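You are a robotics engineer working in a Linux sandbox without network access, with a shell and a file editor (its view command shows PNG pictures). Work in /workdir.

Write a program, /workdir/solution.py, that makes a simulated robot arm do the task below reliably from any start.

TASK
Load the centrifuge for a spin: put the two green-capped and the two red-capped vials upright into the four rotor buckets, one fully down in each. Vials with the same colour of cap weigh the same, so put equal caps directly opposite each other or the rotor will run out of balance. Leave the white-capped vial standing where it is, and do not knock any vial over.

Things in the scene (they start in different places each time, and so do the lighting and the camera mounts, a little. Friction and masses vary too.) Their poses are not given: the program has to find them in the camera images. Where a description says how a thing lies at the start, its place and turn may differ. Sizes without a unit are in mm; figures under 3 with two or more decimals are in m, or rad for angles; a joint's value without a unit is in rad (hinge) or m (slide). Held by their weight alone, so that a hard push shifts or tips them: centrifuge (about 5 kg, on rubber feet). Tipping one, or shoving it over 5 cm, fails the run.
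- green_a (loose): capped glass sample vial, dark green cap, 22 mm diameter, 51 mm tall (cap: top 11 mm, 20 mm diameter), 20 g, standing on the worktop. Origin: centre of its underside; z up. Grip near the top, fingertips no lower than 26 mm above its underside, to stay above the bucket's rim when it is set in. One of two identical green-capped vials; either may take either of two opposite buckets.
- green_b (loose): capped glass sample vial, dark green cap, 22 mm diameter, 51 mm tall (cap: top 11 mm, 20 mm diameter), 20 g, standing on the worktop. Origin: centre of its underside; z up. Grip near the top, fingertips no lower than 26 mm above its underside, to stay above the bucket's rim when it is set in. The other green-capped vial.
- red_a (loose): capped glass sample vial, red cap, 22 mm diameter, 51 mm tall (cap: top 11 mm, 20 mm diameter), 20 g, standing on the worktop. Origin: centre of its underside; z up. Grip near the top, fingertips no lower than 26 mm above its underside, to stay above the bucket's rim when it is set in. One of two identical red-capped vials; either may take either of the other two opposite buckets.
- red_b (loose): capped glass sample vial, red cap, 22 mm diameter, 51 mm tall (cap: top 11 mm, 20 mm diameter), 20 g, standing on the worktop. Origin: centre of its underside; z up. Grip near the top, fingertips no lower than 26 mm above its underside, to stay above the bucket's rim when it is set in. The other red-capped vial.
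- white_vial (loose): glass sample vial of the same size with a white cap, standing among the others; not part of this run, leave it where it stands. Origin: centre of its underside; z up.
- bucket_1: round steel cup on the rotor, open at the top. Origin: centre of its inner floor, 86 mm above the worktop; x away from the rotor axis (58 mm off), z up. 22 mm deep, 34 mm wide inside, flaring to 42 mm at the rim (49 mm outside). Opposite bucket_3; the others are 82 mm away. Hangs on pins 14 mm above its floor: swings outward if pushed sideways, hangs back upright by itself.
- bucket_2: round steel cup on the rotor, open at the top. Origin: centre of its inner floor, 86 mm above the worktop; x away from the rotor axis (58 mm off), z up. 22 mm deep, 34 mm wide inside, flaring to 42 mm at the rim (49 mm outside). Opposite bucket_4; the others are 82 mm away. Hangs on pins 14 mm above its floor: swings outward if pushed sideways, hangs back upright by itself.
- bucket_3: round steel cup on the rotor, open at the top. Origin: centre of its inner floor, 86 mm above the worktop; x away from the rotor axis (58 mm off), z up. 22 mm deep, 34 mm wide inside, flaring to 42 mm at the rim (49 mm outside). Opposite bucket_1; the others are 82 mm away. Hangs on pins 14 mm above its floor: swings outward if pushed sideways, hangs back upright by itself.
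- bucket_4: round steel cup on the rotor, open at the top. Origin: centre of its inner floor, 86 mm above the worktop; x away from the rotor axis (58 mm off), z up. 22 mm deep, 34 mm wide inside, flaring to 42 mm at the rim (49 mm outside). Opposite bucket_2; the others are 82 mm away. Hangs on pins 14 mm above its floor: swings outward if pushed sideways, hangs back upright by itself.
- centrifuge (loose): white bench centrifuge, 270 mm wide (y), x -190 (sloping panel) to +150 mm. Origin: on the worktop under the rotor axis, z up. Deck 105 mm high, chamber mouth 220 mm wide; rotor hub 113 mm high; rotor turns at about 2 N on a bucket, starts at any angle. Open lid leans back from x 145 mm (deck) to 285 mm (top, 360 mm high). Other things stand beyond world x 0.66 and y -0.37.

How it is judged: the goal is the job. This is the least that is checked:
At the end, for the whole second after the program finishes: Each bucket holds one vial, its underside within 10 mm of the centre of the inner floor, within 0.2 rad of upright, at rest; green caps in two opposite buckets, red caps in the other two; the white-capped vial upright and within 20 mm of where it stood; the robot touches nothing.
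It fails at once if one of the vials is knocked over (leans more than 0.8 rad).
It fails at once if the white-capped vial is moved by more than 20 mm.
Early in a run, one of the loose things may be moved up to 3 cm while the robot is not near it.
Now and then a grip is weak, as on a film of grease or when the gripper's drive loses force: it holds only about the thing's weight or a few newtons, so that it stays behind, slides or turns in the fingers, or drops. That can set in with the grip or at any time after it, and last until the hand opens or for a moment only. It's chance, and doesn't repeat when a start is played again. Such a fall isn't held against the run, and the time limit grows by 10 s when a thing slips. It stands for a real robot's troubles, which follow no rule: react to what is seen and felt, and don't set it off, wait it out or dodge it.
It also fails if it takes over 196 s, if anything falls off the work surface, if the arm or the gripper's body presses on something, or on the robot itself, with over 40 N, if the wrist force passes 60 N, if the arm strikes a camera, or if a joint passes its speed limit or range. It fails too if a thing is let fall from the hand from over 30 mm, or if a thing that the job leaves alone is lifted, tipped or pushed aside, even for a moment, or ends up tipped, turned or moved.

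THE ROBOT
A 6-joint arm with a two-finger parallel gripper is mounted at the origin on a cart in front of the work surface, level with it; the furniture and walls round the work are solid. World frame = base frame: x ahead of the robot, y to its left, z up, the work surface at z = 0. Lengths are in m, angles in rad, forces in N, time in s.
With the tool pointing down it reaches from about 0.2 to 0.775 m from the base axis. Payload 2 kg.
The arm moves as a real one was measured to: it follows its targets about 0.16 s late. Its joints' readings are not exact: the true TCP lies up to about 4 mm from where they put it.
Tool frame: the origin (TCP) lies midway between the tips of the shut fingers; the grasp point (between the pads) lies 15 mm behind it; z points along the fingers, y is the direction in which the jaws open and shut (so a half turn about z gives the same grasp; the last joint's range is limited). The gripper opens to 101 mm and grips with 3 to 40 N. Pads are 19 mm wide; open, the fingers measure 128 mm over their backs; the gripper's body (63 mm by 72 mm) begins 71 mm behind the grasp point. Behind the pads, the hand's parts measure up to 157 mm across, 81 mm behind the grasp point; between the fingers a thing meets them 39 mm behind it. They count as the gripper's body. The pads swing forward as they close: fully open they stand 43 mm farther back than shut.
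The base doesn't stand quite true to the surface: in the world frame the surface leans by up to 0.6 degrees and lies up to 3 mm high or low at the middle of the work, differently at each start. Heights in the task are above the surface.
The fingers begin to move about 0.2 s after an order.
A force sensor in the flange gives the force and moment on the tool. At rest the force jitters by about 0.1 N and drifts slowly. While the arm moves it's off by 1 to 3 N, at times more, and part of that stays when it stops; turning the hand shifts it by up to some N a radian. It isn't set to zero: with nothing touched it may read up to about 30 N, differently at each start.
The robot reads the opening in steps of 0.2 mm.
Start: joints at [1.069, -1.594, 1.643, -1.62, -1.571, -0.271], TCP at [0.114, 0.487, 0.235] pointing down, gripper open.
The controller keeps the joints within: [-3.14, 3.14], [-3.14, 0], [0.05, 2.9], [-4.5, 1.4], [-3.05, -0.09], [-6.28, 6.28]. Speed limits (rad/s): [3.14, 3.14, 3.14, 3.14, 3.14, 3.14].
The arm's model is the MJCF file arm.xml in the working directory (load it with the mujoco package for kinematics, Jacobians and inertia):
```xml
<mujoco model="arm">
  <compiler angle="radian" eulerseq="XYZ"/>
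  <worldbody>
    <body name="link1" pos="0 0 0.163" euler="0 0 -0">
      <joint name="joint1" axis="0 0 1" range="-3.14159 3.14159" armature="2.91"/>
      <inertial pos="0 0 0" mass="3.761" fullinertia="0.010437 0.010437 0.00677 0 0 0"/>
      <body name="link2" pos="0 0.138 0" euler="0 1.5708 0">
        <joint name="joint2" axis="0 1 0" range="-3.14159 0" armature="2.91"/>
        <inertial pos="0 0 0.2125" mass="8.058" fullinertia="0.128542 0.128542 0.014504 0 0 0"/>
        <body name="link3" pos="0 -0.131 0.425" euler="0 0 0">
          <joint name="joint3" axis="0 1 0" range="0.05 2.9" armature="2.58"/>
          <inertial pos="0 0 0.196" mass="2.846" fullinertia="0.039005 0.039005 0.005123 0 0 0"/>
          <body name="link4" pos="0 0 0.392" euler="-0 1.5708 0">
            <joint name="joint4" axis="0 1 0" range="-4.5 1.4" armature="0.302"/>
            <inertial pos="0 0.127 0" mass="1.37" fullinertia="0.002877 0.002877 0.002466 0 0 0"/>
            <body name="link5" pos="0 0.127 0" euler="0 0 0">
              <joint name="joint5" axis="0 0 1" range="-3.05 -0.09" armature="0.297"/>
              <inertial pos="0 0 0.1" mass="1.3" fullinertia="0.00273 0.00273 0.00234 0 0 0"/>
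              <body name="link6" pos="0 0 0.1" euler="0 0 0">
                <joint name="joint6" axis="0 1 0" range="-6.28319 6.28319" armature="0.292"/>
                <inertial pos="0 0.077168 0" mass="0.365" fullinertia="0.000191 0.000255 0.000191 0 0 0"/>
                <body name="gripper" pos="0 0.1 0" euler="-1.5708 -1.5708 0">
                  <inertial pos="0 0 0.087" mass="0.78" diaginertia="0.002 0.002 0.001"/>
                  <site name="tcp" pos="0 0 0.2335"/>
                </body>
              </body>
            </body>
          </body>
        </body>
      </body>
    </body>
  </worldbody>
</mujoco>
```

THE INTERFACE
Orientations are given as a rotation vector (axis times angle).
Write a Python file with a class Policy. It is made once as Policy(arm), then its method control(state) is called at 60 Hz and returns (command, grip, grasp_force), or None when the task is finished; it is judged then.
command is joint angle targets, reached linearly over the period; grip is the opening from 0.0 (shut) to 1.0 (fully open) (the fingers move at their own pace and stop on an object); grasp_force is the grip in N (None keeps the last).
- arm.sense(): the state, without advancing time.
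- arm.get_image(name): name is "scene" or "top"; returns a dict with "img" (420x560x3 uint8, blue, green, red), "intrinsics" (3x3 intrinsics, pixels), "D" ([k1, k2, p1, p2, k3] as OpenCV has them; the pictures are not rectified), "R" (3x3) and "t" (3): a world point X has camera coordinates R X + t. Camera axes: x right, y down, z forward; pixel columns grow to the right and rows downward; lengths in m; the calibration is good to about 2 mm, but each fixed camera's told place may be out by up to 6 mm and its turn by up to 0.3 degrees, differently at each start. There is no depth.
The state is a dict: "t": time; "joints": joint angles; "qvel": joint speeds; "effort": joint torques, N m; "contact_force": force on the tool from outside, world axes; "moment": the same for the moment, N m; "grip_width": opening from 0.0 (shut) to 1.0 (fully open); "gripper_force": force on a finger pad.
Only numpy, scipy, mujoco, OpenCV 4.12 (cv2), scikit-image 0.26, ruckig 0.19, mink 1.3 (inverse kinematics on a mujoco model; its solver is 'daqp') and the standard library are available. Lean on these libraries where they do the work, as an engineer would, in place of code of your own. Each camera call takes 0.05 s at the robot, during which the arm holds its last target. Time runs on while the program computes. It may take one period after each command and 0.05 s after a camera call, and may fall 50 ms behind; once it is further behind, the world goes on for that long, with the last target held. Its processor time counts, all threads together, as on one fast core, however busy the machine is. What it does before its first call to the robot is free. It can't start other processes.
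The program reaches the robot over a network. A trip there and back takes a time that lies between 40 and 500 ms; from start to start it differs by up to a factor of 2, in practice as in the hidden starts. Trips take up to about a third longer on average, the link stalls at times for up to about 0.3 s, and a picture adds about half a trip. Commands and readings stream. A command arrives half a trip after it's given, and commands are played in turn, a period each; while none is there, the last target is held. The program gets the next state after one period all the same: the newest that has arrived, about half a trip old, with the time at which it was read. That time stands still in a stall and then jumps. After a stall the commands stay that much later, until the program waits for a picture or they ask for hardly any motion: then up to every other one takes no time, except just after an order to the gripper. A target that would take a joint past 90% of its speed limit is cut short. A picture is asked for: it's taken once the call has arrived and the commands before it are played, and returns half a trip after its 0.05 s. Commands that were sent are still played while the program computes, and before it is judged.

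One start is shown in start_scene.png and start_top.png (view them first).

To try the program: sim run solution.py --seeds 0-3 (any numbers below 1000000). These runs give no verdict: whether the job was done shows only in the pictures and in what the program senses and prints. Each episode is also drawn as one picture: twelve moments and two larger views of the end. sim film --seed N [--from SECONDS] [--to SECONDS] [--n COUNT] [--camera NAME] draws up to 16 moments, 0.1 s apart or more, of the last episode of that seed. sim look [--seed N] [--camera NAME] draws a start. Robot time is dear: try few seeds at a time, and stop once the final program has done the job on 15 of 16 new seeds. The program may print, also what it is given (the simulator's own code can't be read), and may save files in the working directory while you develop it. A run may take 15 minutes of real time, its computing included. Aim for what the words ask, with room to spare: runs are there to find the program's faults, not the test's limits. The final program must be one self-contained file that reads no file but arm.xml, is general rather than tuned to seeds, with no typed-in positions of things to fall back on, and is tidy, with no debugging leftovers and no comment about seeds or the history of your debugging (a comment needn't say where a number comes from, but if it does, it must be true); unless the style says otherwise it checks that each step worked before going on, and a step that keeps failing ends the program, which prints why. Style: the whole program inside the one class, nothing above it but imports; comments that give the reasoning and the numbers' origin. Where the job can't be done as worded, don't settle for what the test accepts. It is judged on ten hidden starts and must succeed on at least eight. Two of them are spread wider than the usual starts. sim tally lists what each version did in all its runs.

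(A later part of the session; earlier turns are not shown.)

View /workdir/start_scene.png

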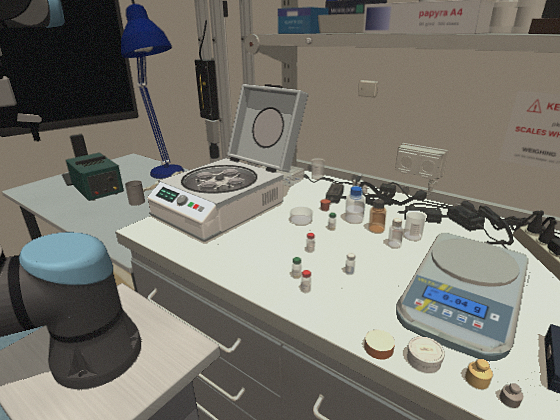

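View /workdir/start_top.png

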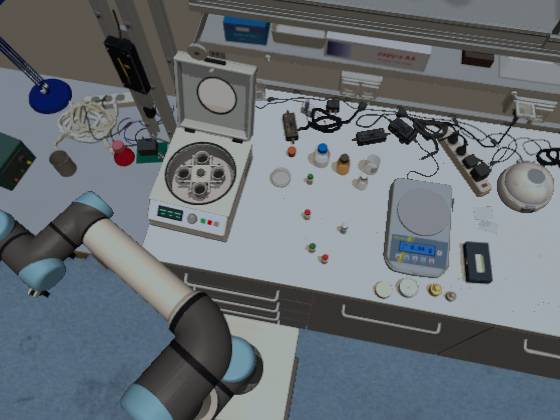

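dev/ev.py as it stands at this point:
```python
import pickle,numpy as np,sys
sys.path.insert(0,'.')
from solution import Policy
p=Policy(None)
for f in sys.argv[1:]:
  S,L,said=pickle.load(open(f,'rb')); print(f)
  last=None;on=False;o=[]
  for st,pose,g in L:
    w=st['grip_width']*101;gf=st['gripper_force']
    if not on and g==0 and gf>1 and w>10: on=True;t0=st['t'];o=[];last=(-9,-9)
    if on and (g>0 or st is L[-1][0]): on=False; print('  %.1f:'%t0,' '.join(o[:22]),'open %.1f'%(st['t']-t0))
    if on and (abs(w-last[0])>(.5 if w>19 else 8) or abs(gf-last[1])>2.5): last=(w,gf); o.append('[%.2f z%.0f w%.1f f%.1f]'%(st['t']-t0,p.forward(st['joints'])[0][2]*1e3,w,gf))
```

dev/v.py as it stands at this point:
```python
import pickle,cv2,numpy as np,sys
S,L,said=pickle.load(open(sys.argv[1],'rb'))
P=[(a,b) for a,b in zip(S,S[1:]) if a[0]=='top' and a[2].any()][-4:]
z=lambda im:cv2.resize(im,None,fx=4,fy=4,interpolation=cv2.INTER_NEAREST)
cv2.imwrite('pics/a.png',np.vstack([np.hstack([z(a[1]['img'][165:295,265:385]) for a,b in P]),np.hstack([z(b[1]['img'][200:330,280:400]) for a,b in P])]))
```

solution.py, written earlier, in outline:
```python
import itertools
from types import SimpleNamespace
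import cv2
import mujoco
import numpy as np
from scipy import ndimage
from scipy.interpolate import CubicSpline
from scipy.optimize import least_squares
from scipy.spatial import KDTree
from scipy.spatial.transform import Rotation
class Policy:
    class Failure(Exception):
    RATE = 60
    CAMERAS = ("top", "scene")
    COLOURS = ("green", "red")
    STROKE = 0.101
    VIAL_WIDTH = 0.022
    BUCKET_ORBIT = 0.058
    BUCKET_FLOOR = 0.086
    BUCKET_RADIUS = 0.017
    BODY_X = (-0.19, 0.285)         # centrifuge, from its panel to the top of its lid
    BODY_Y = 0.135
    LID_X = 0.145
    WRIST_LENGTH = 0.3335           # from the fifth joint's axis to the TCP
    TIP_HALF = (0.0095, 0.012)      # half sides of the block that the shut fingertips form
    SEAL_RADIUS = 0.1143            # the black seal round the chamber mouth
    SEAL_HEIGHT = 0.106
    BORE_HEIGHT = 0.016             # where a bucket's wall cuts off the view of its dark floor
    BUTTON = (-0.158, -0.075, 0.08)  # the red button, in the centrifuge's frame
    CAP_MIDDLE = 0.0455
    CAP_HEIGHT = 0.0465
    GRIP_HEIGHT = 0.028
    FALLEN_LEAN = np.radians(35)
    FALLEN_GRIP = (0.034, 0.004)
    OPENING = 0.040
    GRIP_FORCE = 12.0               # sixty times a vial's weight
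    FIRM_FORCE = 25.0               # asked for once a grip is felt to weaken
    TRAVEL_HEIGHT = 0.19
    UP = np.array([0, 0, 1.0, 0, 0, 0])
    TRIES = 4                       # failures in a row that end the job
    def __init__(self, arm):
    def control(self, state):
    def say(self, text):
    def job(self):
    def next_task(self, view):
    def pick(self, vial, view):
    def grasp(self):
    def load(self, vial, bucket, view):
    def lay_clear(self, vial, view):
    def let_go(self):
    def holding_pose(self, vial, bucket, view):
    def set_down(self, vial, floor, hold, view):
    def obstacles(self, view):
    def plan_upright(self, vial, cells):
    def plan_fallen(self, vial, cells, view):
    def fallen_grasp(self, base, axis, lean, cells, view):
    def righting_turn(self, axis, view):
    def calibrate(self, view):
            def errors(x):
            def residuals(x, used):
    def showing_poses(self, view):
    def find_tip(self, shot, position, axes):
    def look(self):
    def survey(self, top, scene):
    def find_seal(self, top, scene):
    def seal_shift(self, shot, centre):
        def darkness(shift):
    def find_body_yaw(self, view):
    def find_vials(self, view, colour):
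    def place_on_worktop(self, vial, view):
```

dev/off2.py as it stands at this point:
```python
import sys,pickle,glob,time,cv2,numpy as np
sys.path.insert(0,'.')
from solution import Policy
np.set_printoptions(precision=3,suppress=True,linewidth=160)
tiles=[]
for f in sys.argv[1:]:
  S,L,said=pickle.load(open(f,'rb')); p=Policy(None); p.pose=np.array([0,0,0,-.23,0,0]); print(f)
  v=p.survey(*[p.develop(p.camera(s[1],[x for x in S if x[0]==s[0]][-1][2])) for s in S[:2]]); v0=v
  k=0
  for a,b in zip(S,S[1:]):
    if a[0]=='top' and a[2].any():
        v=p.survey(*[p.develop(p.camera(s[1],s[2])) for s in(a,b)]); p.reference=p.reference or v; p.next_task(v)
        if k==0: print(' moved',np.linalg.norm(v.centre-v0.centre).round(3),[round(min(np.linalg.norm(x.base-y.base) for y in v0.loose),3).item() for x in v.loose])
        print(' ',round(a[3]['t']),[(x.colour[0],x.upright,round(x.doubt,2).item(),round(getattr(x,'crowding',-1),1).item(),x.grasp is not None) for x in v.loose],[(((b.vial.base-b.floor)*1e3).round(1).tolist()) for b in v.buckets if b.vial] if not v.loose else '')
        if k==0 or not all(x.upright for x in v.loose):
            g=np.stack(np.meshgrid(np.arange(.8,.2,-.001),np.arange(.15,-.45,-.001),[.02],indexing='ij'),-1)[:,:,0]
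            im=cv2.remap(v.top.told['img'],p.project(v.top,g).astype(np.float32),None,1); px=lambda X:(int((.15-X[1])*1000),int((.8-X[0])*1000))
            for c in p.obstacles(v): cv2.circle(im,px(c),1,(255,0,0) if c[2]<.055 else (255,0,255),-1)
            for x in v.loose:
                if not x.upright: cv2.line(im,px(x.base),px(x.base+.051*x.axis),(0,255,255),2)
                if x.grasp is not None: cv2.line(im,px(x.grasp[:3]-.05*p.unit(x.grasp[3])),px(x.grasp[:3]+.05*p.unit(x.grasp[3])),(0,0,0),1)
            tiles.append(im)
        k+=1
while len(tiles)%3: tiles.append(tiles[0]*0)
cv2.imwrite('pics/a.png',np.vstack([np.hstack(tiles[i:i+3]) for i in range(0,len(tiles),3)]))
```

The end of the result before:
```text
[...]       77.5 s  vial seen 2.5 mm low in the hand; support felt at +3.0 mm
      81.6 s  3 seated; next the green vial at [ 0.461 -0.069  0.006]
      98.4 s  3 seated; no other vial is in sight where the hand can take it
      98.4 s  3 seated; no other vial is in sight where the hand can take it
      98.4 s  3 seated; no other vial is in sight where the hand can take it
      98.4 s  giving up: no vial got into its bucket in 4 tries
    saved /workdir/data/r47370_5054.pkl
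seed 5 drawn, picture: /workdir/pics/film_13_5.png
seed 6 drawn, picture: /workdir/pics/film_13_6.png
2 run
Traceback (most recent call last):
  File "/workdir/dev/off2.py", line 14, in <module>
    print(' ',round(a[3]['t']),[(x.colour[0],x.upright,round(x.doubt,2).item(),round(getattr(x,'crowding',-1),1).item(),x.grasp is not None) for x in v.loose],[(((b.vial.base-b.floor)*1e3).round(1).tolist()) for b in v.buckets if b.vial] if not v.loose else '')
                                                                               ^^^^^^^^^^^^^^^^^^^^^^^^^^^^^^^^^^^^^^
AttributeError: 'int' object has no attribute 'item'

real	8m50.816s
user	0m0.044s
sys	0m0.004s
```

```bash
cd /workdir; sed -i "s/round(getattr(x,'crowding',-1),1).item()/round(float(getattr(x,'crowding',-1)),1)/" dev/off2.py; python dev/off2.py data/r10583_3489.pkl data/r10583_7376.pkl data/r47370_5054.pkl;  python dev/ev.py data/r10583_7376.pkl data/r47370_5054.pkl; cp pics/a.png pics/c.png; python dev/v.py data/r47370_5054.pkl; sim film --seed 5 --from 114 --to 144 --n 16 --camera scene
```

View /workdir/pics/c.png

View /workdir/pics/film_13_6.png

```text
data/r10583_3489.pkl
 moved 0.0 [0.0, 0.023, 0.0, 0.0]
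  23 [('g', True, 0.03, 0.8, True), ('g', True, 0.09, 0.0, True), ('r', True, 0.07, 0.4, True), ('r', True, 0.1, 0.6, True)] 
  39 [('g', True, 0.03, 0.7, True), ('g', True, 0.09, 0.7, True), ('r', True, 0.05, 0.5, True), ('r', True, 0.07, 0.4, True)] 
  58 [('g', True, 0.07, 11.7, True), ('g', False, 1.2, 0.0, True), ('r', True, 0.07, 0.4, True)] 
  74 [('g', True, 0.07, 12.0, True), ('g', False, 1.2, 0.0, True), ('r', False, 1.38, 0.0, True)] 
data/r10583_7376.pkl
 moved 0.0 [0.0, 0.023, 0.0, 0.0]
  23 [('g', True, 0.03, 0.8, True), ('g', True, 0.09, 0.0, True), ('r', True, 0.07, 0.4, True), ('r', True, 0.1, 0.6, True)] 
  45 [('g', True, 0.09, 0.6, True), ('r', True, 0.01, 0.5, True), ('r', True, 0.07, 0.4, True)] 
  67 [('g', True, 0.03, 0.5, True), ('r', True, 0.05, 0.5, True)] 
  93 [('g', True, 0.03, 0.4, True)] 
  111 [('g', False, 1.51, 0.0, True)] 
  145 [] [[1.3, 3.0, -0.5], [0.9, 2.9, -0.0], [0.9, 2.3, -0.8], [0.2, 3.8, -0.8]]
data/r47370_5054.pkl
 moved 0.0 [0.0, 0.02, 0.0, 0.0]
  19 [('g', True, 0.0, 5.1, True), ('g', True, 0.12, 5.3, True), ('r', True, 0.0, 1.5, True), ('r', True, 0.1, 0.6, True)] 
  40 [('g', True, 0.0, 5.1, True), ('g', True, 0.12, 5.0, True), ('r', True, 0.0, 1.5, True)] 
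  62 [('g', True, 0.0, 5.3, True), ('g', True, 0.07, 5.4, True)] 
  82 [('g', True, 0.12, 0.8, True)] 
  98 [('g', False, 1.11, 0.0, False)] 
  98 [('g', False, 1.31, 0.0, False)] 
  98 [('g', False, 1.17, 0.0, False)] 
  98 [('g', False, 1.24, 0.0, False)] 
data/r10583_7376.pkl
  32.2: [0.00 z28 w21.1 f11.5] open 9.1
  53.8: [0.00 z29 w21.1 f11.5] open 9.1
  77.0: [0.00 z27 w21.3 f6.5] [0.02 z28 w20.8 f11.2] [1.74 z153 w21.5 f5.5] open 10.4
  102.1: [0.00 z28 w21.1 f11.5] open 3.2
  120.2: [0.00 z10 w21.3 f3.3] [0.02 z10 w20.2 f11.8] [0.21 z10 w20.6 f8.6] [0.23 z10 w21.3 f3.7] [0.31 z10 w21.7 f1.2] open 0.6
  122.7: [0.00 z10 w21.3 f3.3] [0.02 z10 w20.2 f11.7] open 17.6
data/r47370_5054.pkl
  27.4: [0.00 z34 w20.8 f12.0] open 8.5
  47.9: [0.00 z33 w20.8 f12.2] [0.18 z33 w21.5 f5.2] [0.22 z33 w21.7 f1.9] open 0.5
  50.1: [0.00 z33 w20.8 f11.6] open 8.0
  69.4: [0.00 z34 w21.3 f6.0] [0.02 z34 w20.8 f11.7] open 8.1
  89.0: [0.00 z34 w20.6 f12.3] open 3.4
picture: /workdir/pics/part_1_5.png
```

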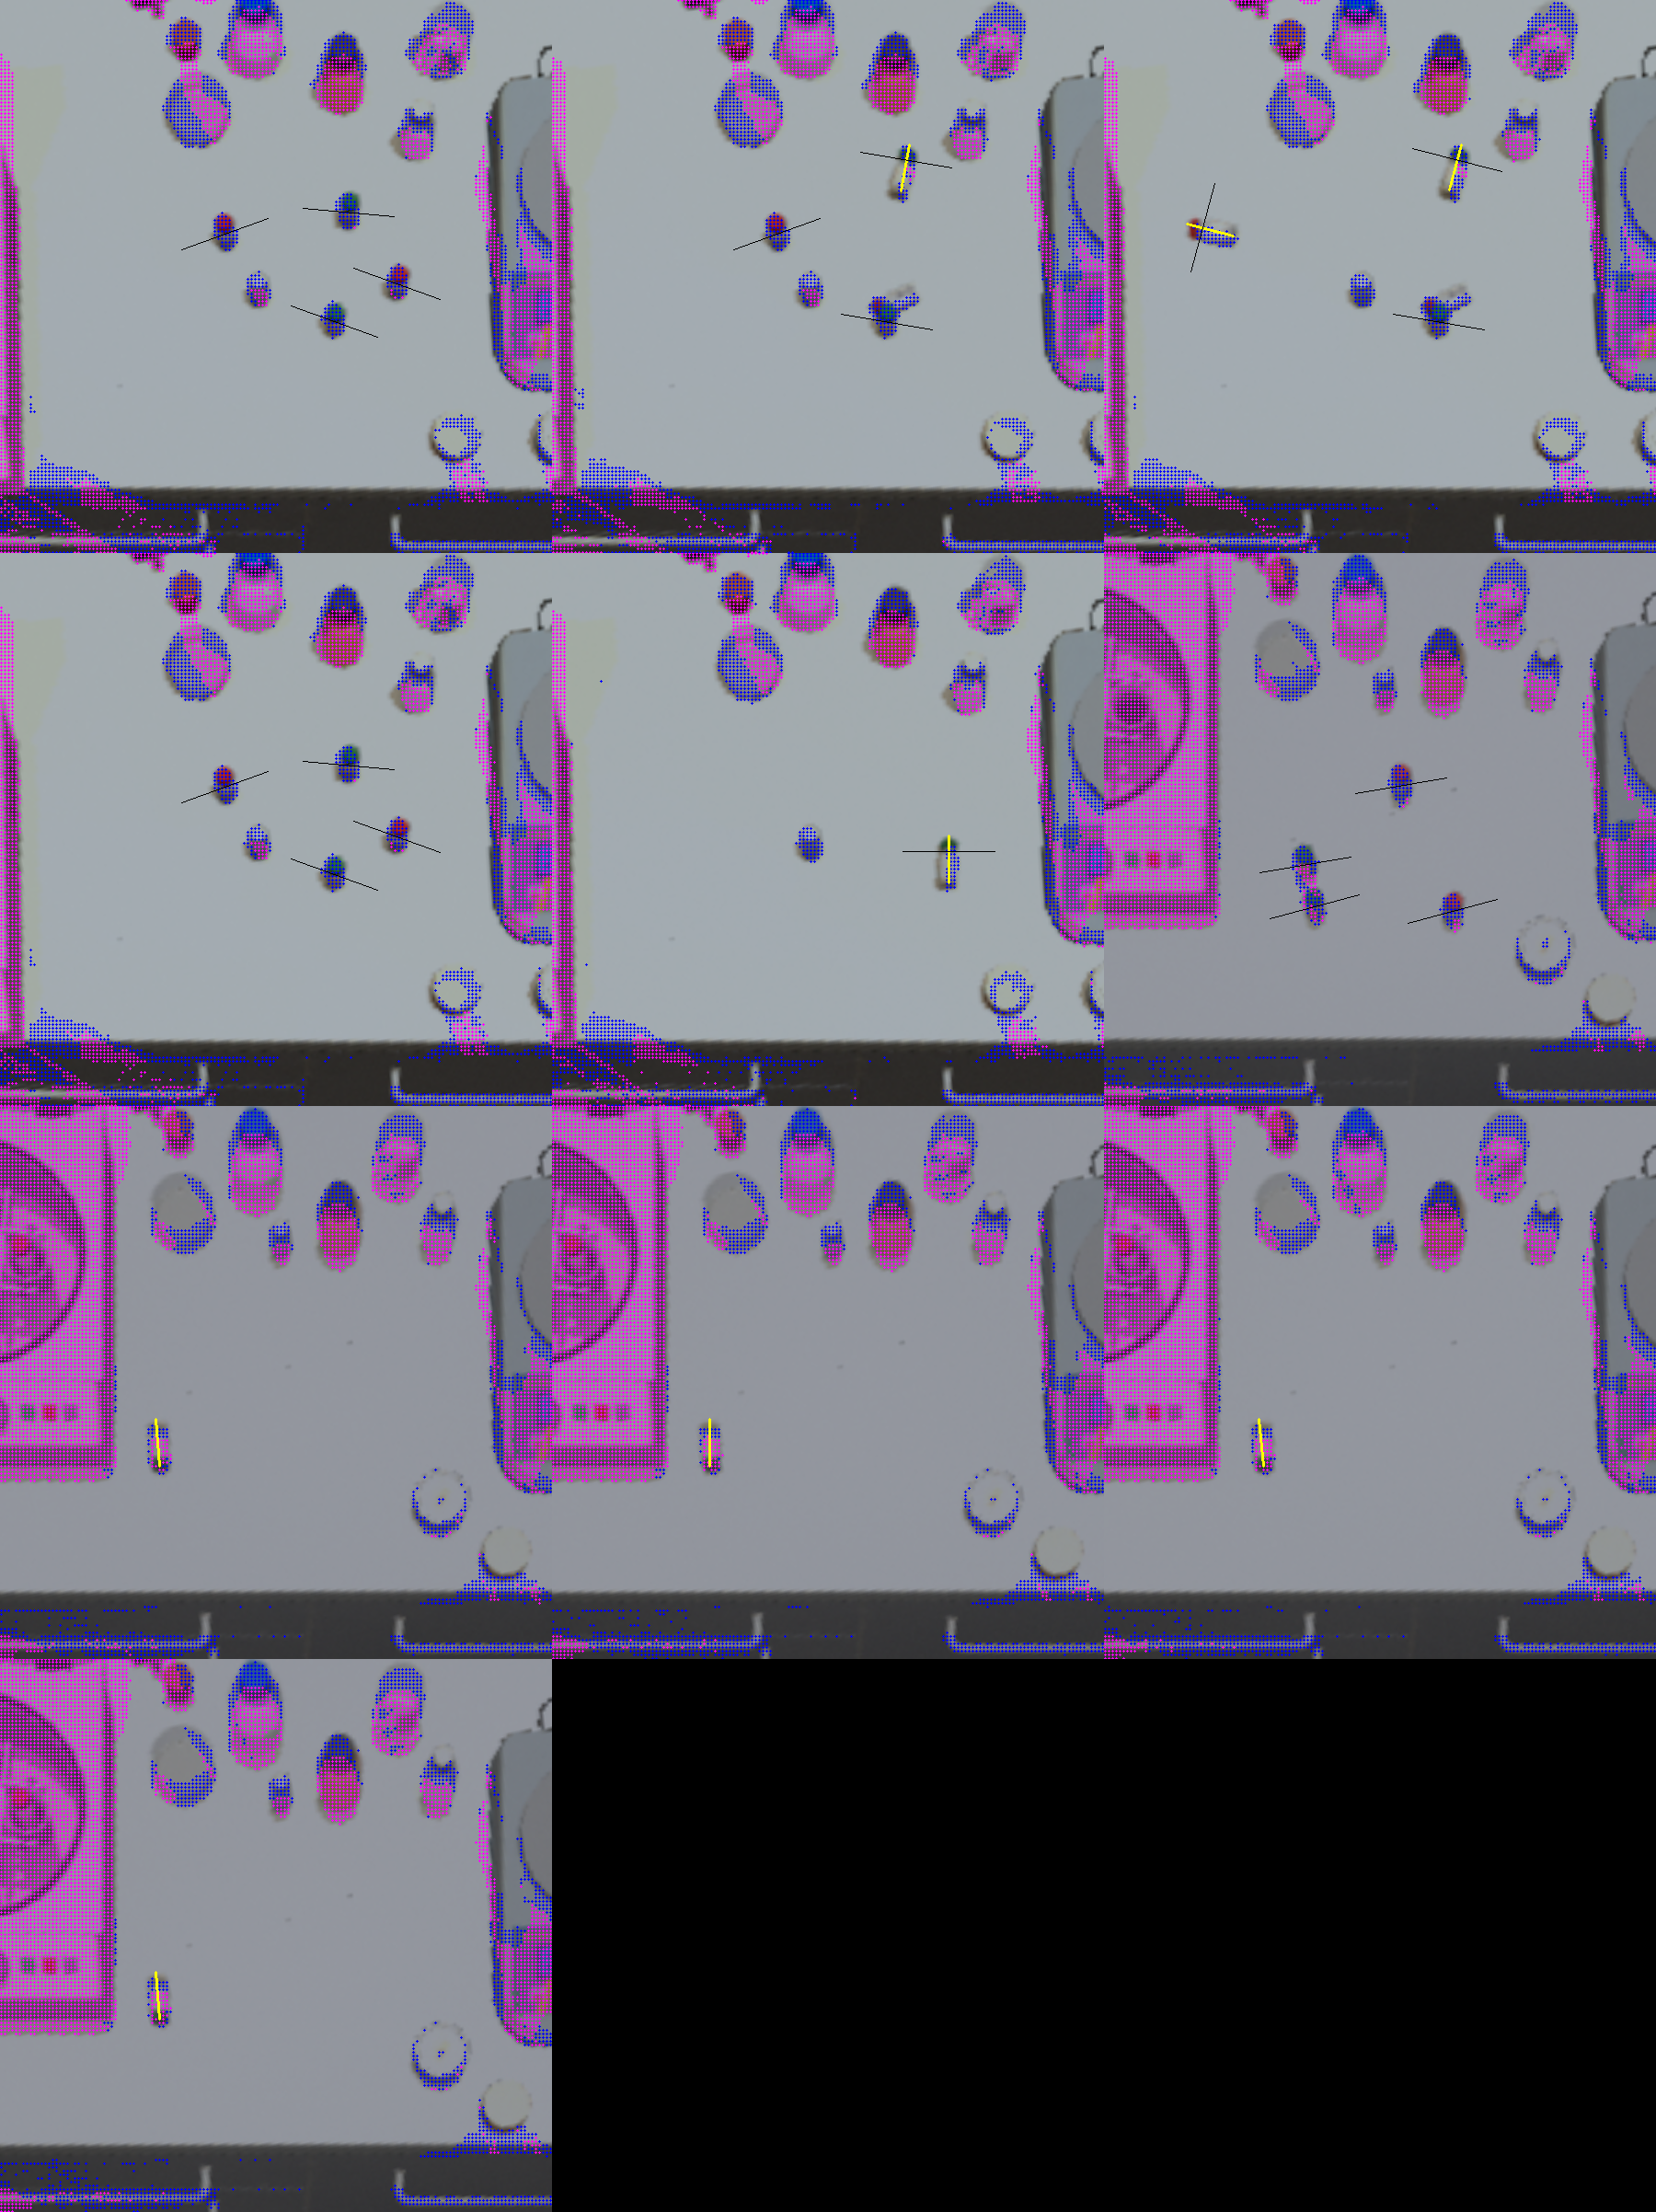

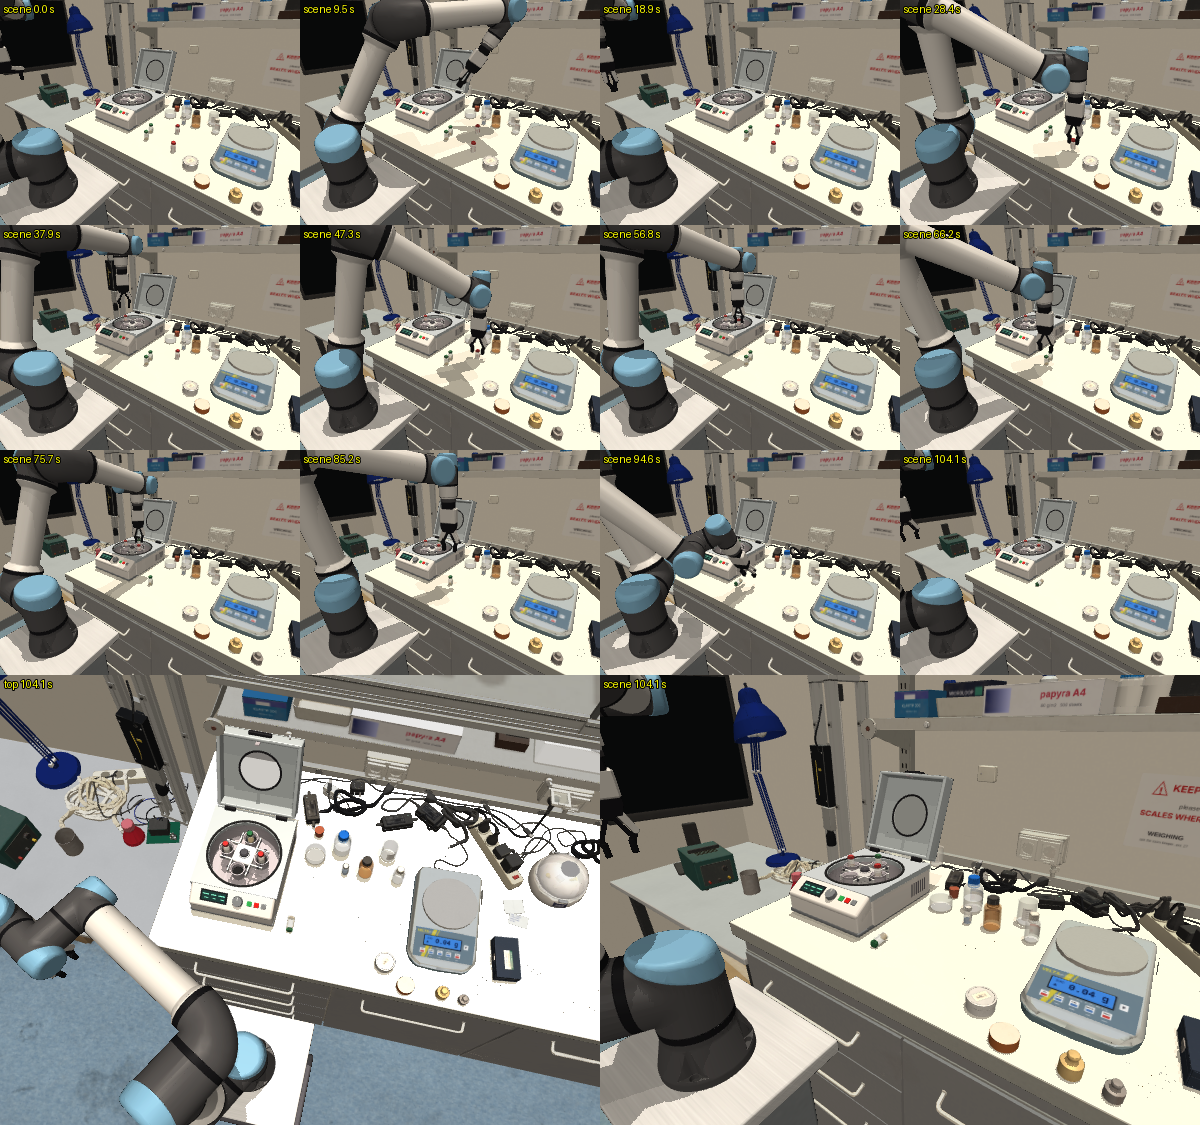

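```bash
cd /workdir; cat > dev/off3.py <<'E'
import sys,pickle,glob,cv2,numpy as np,itertools
sys.path.insert(0,'.')
from solution import Policy
np.set_printoptions(precision=2,suppress=True,linewidth=170)
tiles=[]
for f in sys.argv[1:]:
  S,L,said=pickle.load(open(f,'rb')); p=Policy(None); print(f)
  cor={n:[x for x in S if x[0]==n][-1][2] for n in p.CAMERAS}
  for n in p.CAMERAS:
    E=[];row=[]
    for s in S[2:14]:
      if s[0]==n:
        X,R=p.forward(s[3]['joints']); sh=p.develop(p.camera(s[1],np.zeros(6))); u=p.find_tip(sh,X,R); E.append(u-p.project(p.camera(s[1],cor[n]),X))
        x,y=u.round().astype(int); im=cv2.resize(s[1]['img'][y-12:y+12,x-12:x+12],None,fx=6,fy=6,interpolation=0); cv2.circle(im,(int((u[0]-x+12.5)*6),int((u[1]-y+12.5)*6)),2,(0,0,255),-1); row.append(im)
    print('  ',n,np.array(E).ravel()); tiles.append(np.hstack(row))
  E=[]
  for n,told,corr,st,pose in S:
    if n=='scene' and 15<st['grip_width']*101<30 and not pose[4:].any():
        sh=p.develop(p.camera(told,corr)); X,R=p.forward(st['joints']); w=st['grip_width']*.101/2; e=[]
        for sg in(-1,1):
            blk=np.array(list(itertools.product((-.0095,.0095),(sg*w,sg*(w+.012)),(-.06,-.0018)))); P,N,d=p.outline(p.project(sh,X+blk@R.T),blk[:,2]); k=(d>-.02)&((P-P.mean(0))@(p.project(sh,X+sg*.02*R[:,1])-p.project(sh,X))>-8); e.append((P[k],N[k]))
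        E.append(p.fit_dark(sh,np.vstack([a for a,b in e]),np.vstack([b for a,b in e]),2))
  print('   held fingers px',np.array(E).ravel())
cv2.imwrite('pics/a.png',np.vstack([np.hstack(tiles[i:i+2]) for i in range(0,len(tiles),2)]))
E
python dev/off3.py $(ls data/r*pkl | grep -v -e _486 -e _3489)
```

View /workdir/pics/a.png

View /workdir/pics/part_1_5.png

```text
data/r10583_7376.pkl
   top [ 0.02 -0.07  0.07 -0.05  0.09 -0.06  0.02  0.04 -0.19  0.15  1.78 -8.14]
   scene [-0.1   0.4   0.06 -0.31  0.    0.01  0.08 -0.17 -0.01  0.01 -0.04  0.09]
   held fingers px [-0.56  0.44 -0.7   0.53 -0.63  0.37]
data/r12238_5864.pkl
   top [ 0.06 -0.05 -0.12 -0.1   0.08 -0.07 -0.02  0.04  0.01  0.15 -2.24 -3.9 ]
   scene [ 0.12  0.14 -0.07 -0.34  0.04 -0.05 -0.07 -0.2  -0.03  0.12  0.05  0.27]
   held fingers px [-0.3   0.54 -0.23  0.37 -0.37  0.56 -0.23  0.84]
data/r22901_5502.pkl
   top [-0.01  0.06 -0.12  0.07  0.07 -0.16  0.03  0.05  0.06 -0.01 -0.92 -5.67]
   scene [-0.04  0.19 -0.01 -0.13 -0.03  0.06  0.11 -0.15  0.07  0.04 -0.1   0.01]
   held fingers px [-0.44  0.3  -0.7   0.3  -0.3   1.16 -0.37  0.37]
data/r47370_5054.pkl
   top [-0.04  0.03 -1.88  4.01 -0.08  0.01  0.12 -0.07  0.02  0.02 -0.01  0.  ]
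   scene [ 0.05  0.05  0.   -0.2  -0.08  0.08  0.03  0.11 -0.1  -0.06  0.08  0.  ]
   held fingers px [-0.16  0.46 -0.53  0.6  -0.3   0.56]
data/r6435_5211.pkl
   top [-0.01 -0.09  0.15 -0.04  0.06 -0.07 -0.12  0.17 -0.04  0.08 -0.06 -0.02]
   scene [ 0.08 -0.19 -0.04 -0.16 -0.05  0.13 -0.01  0.13  0.1   0.01 -0.04  0.05]
   held fingers px [-0.23  0.3  -0.77  0.07 -0.46  0.44 -0.23  0.23]
data/r7517_5237.pkl
   top [-0.1   0.11 -0.04 -0.15  0.12 -0.01  0.02  0.17  0.23  0.18 -0.22 -0.33]
   scene [ 0.   -0.02 -0.04 -0.1   0.16 -0.07 -0.   -0.18 -0.01  0.1  -0.12  0.25]
   held fingers px [-0.23  0.47 -0.3   0.16 -0.3   0.3  -0.63  0.23]
data/r9735_5071.pkl
   top [-0.05 -0.21  0.04 -0.02  0.01  0.09  0.09 -0.01  0.01  0.11 -0.1   0.09]
   scene [ 0.05 -0.14 -0.15  0.01  0.    0.01 -0.02  0.06  0.13  0.14 -0.03 -0.08]
   held fingers px [-0.37  0.47  0.14  0.56 -0.46  0.56 -0.37  0.53]
```

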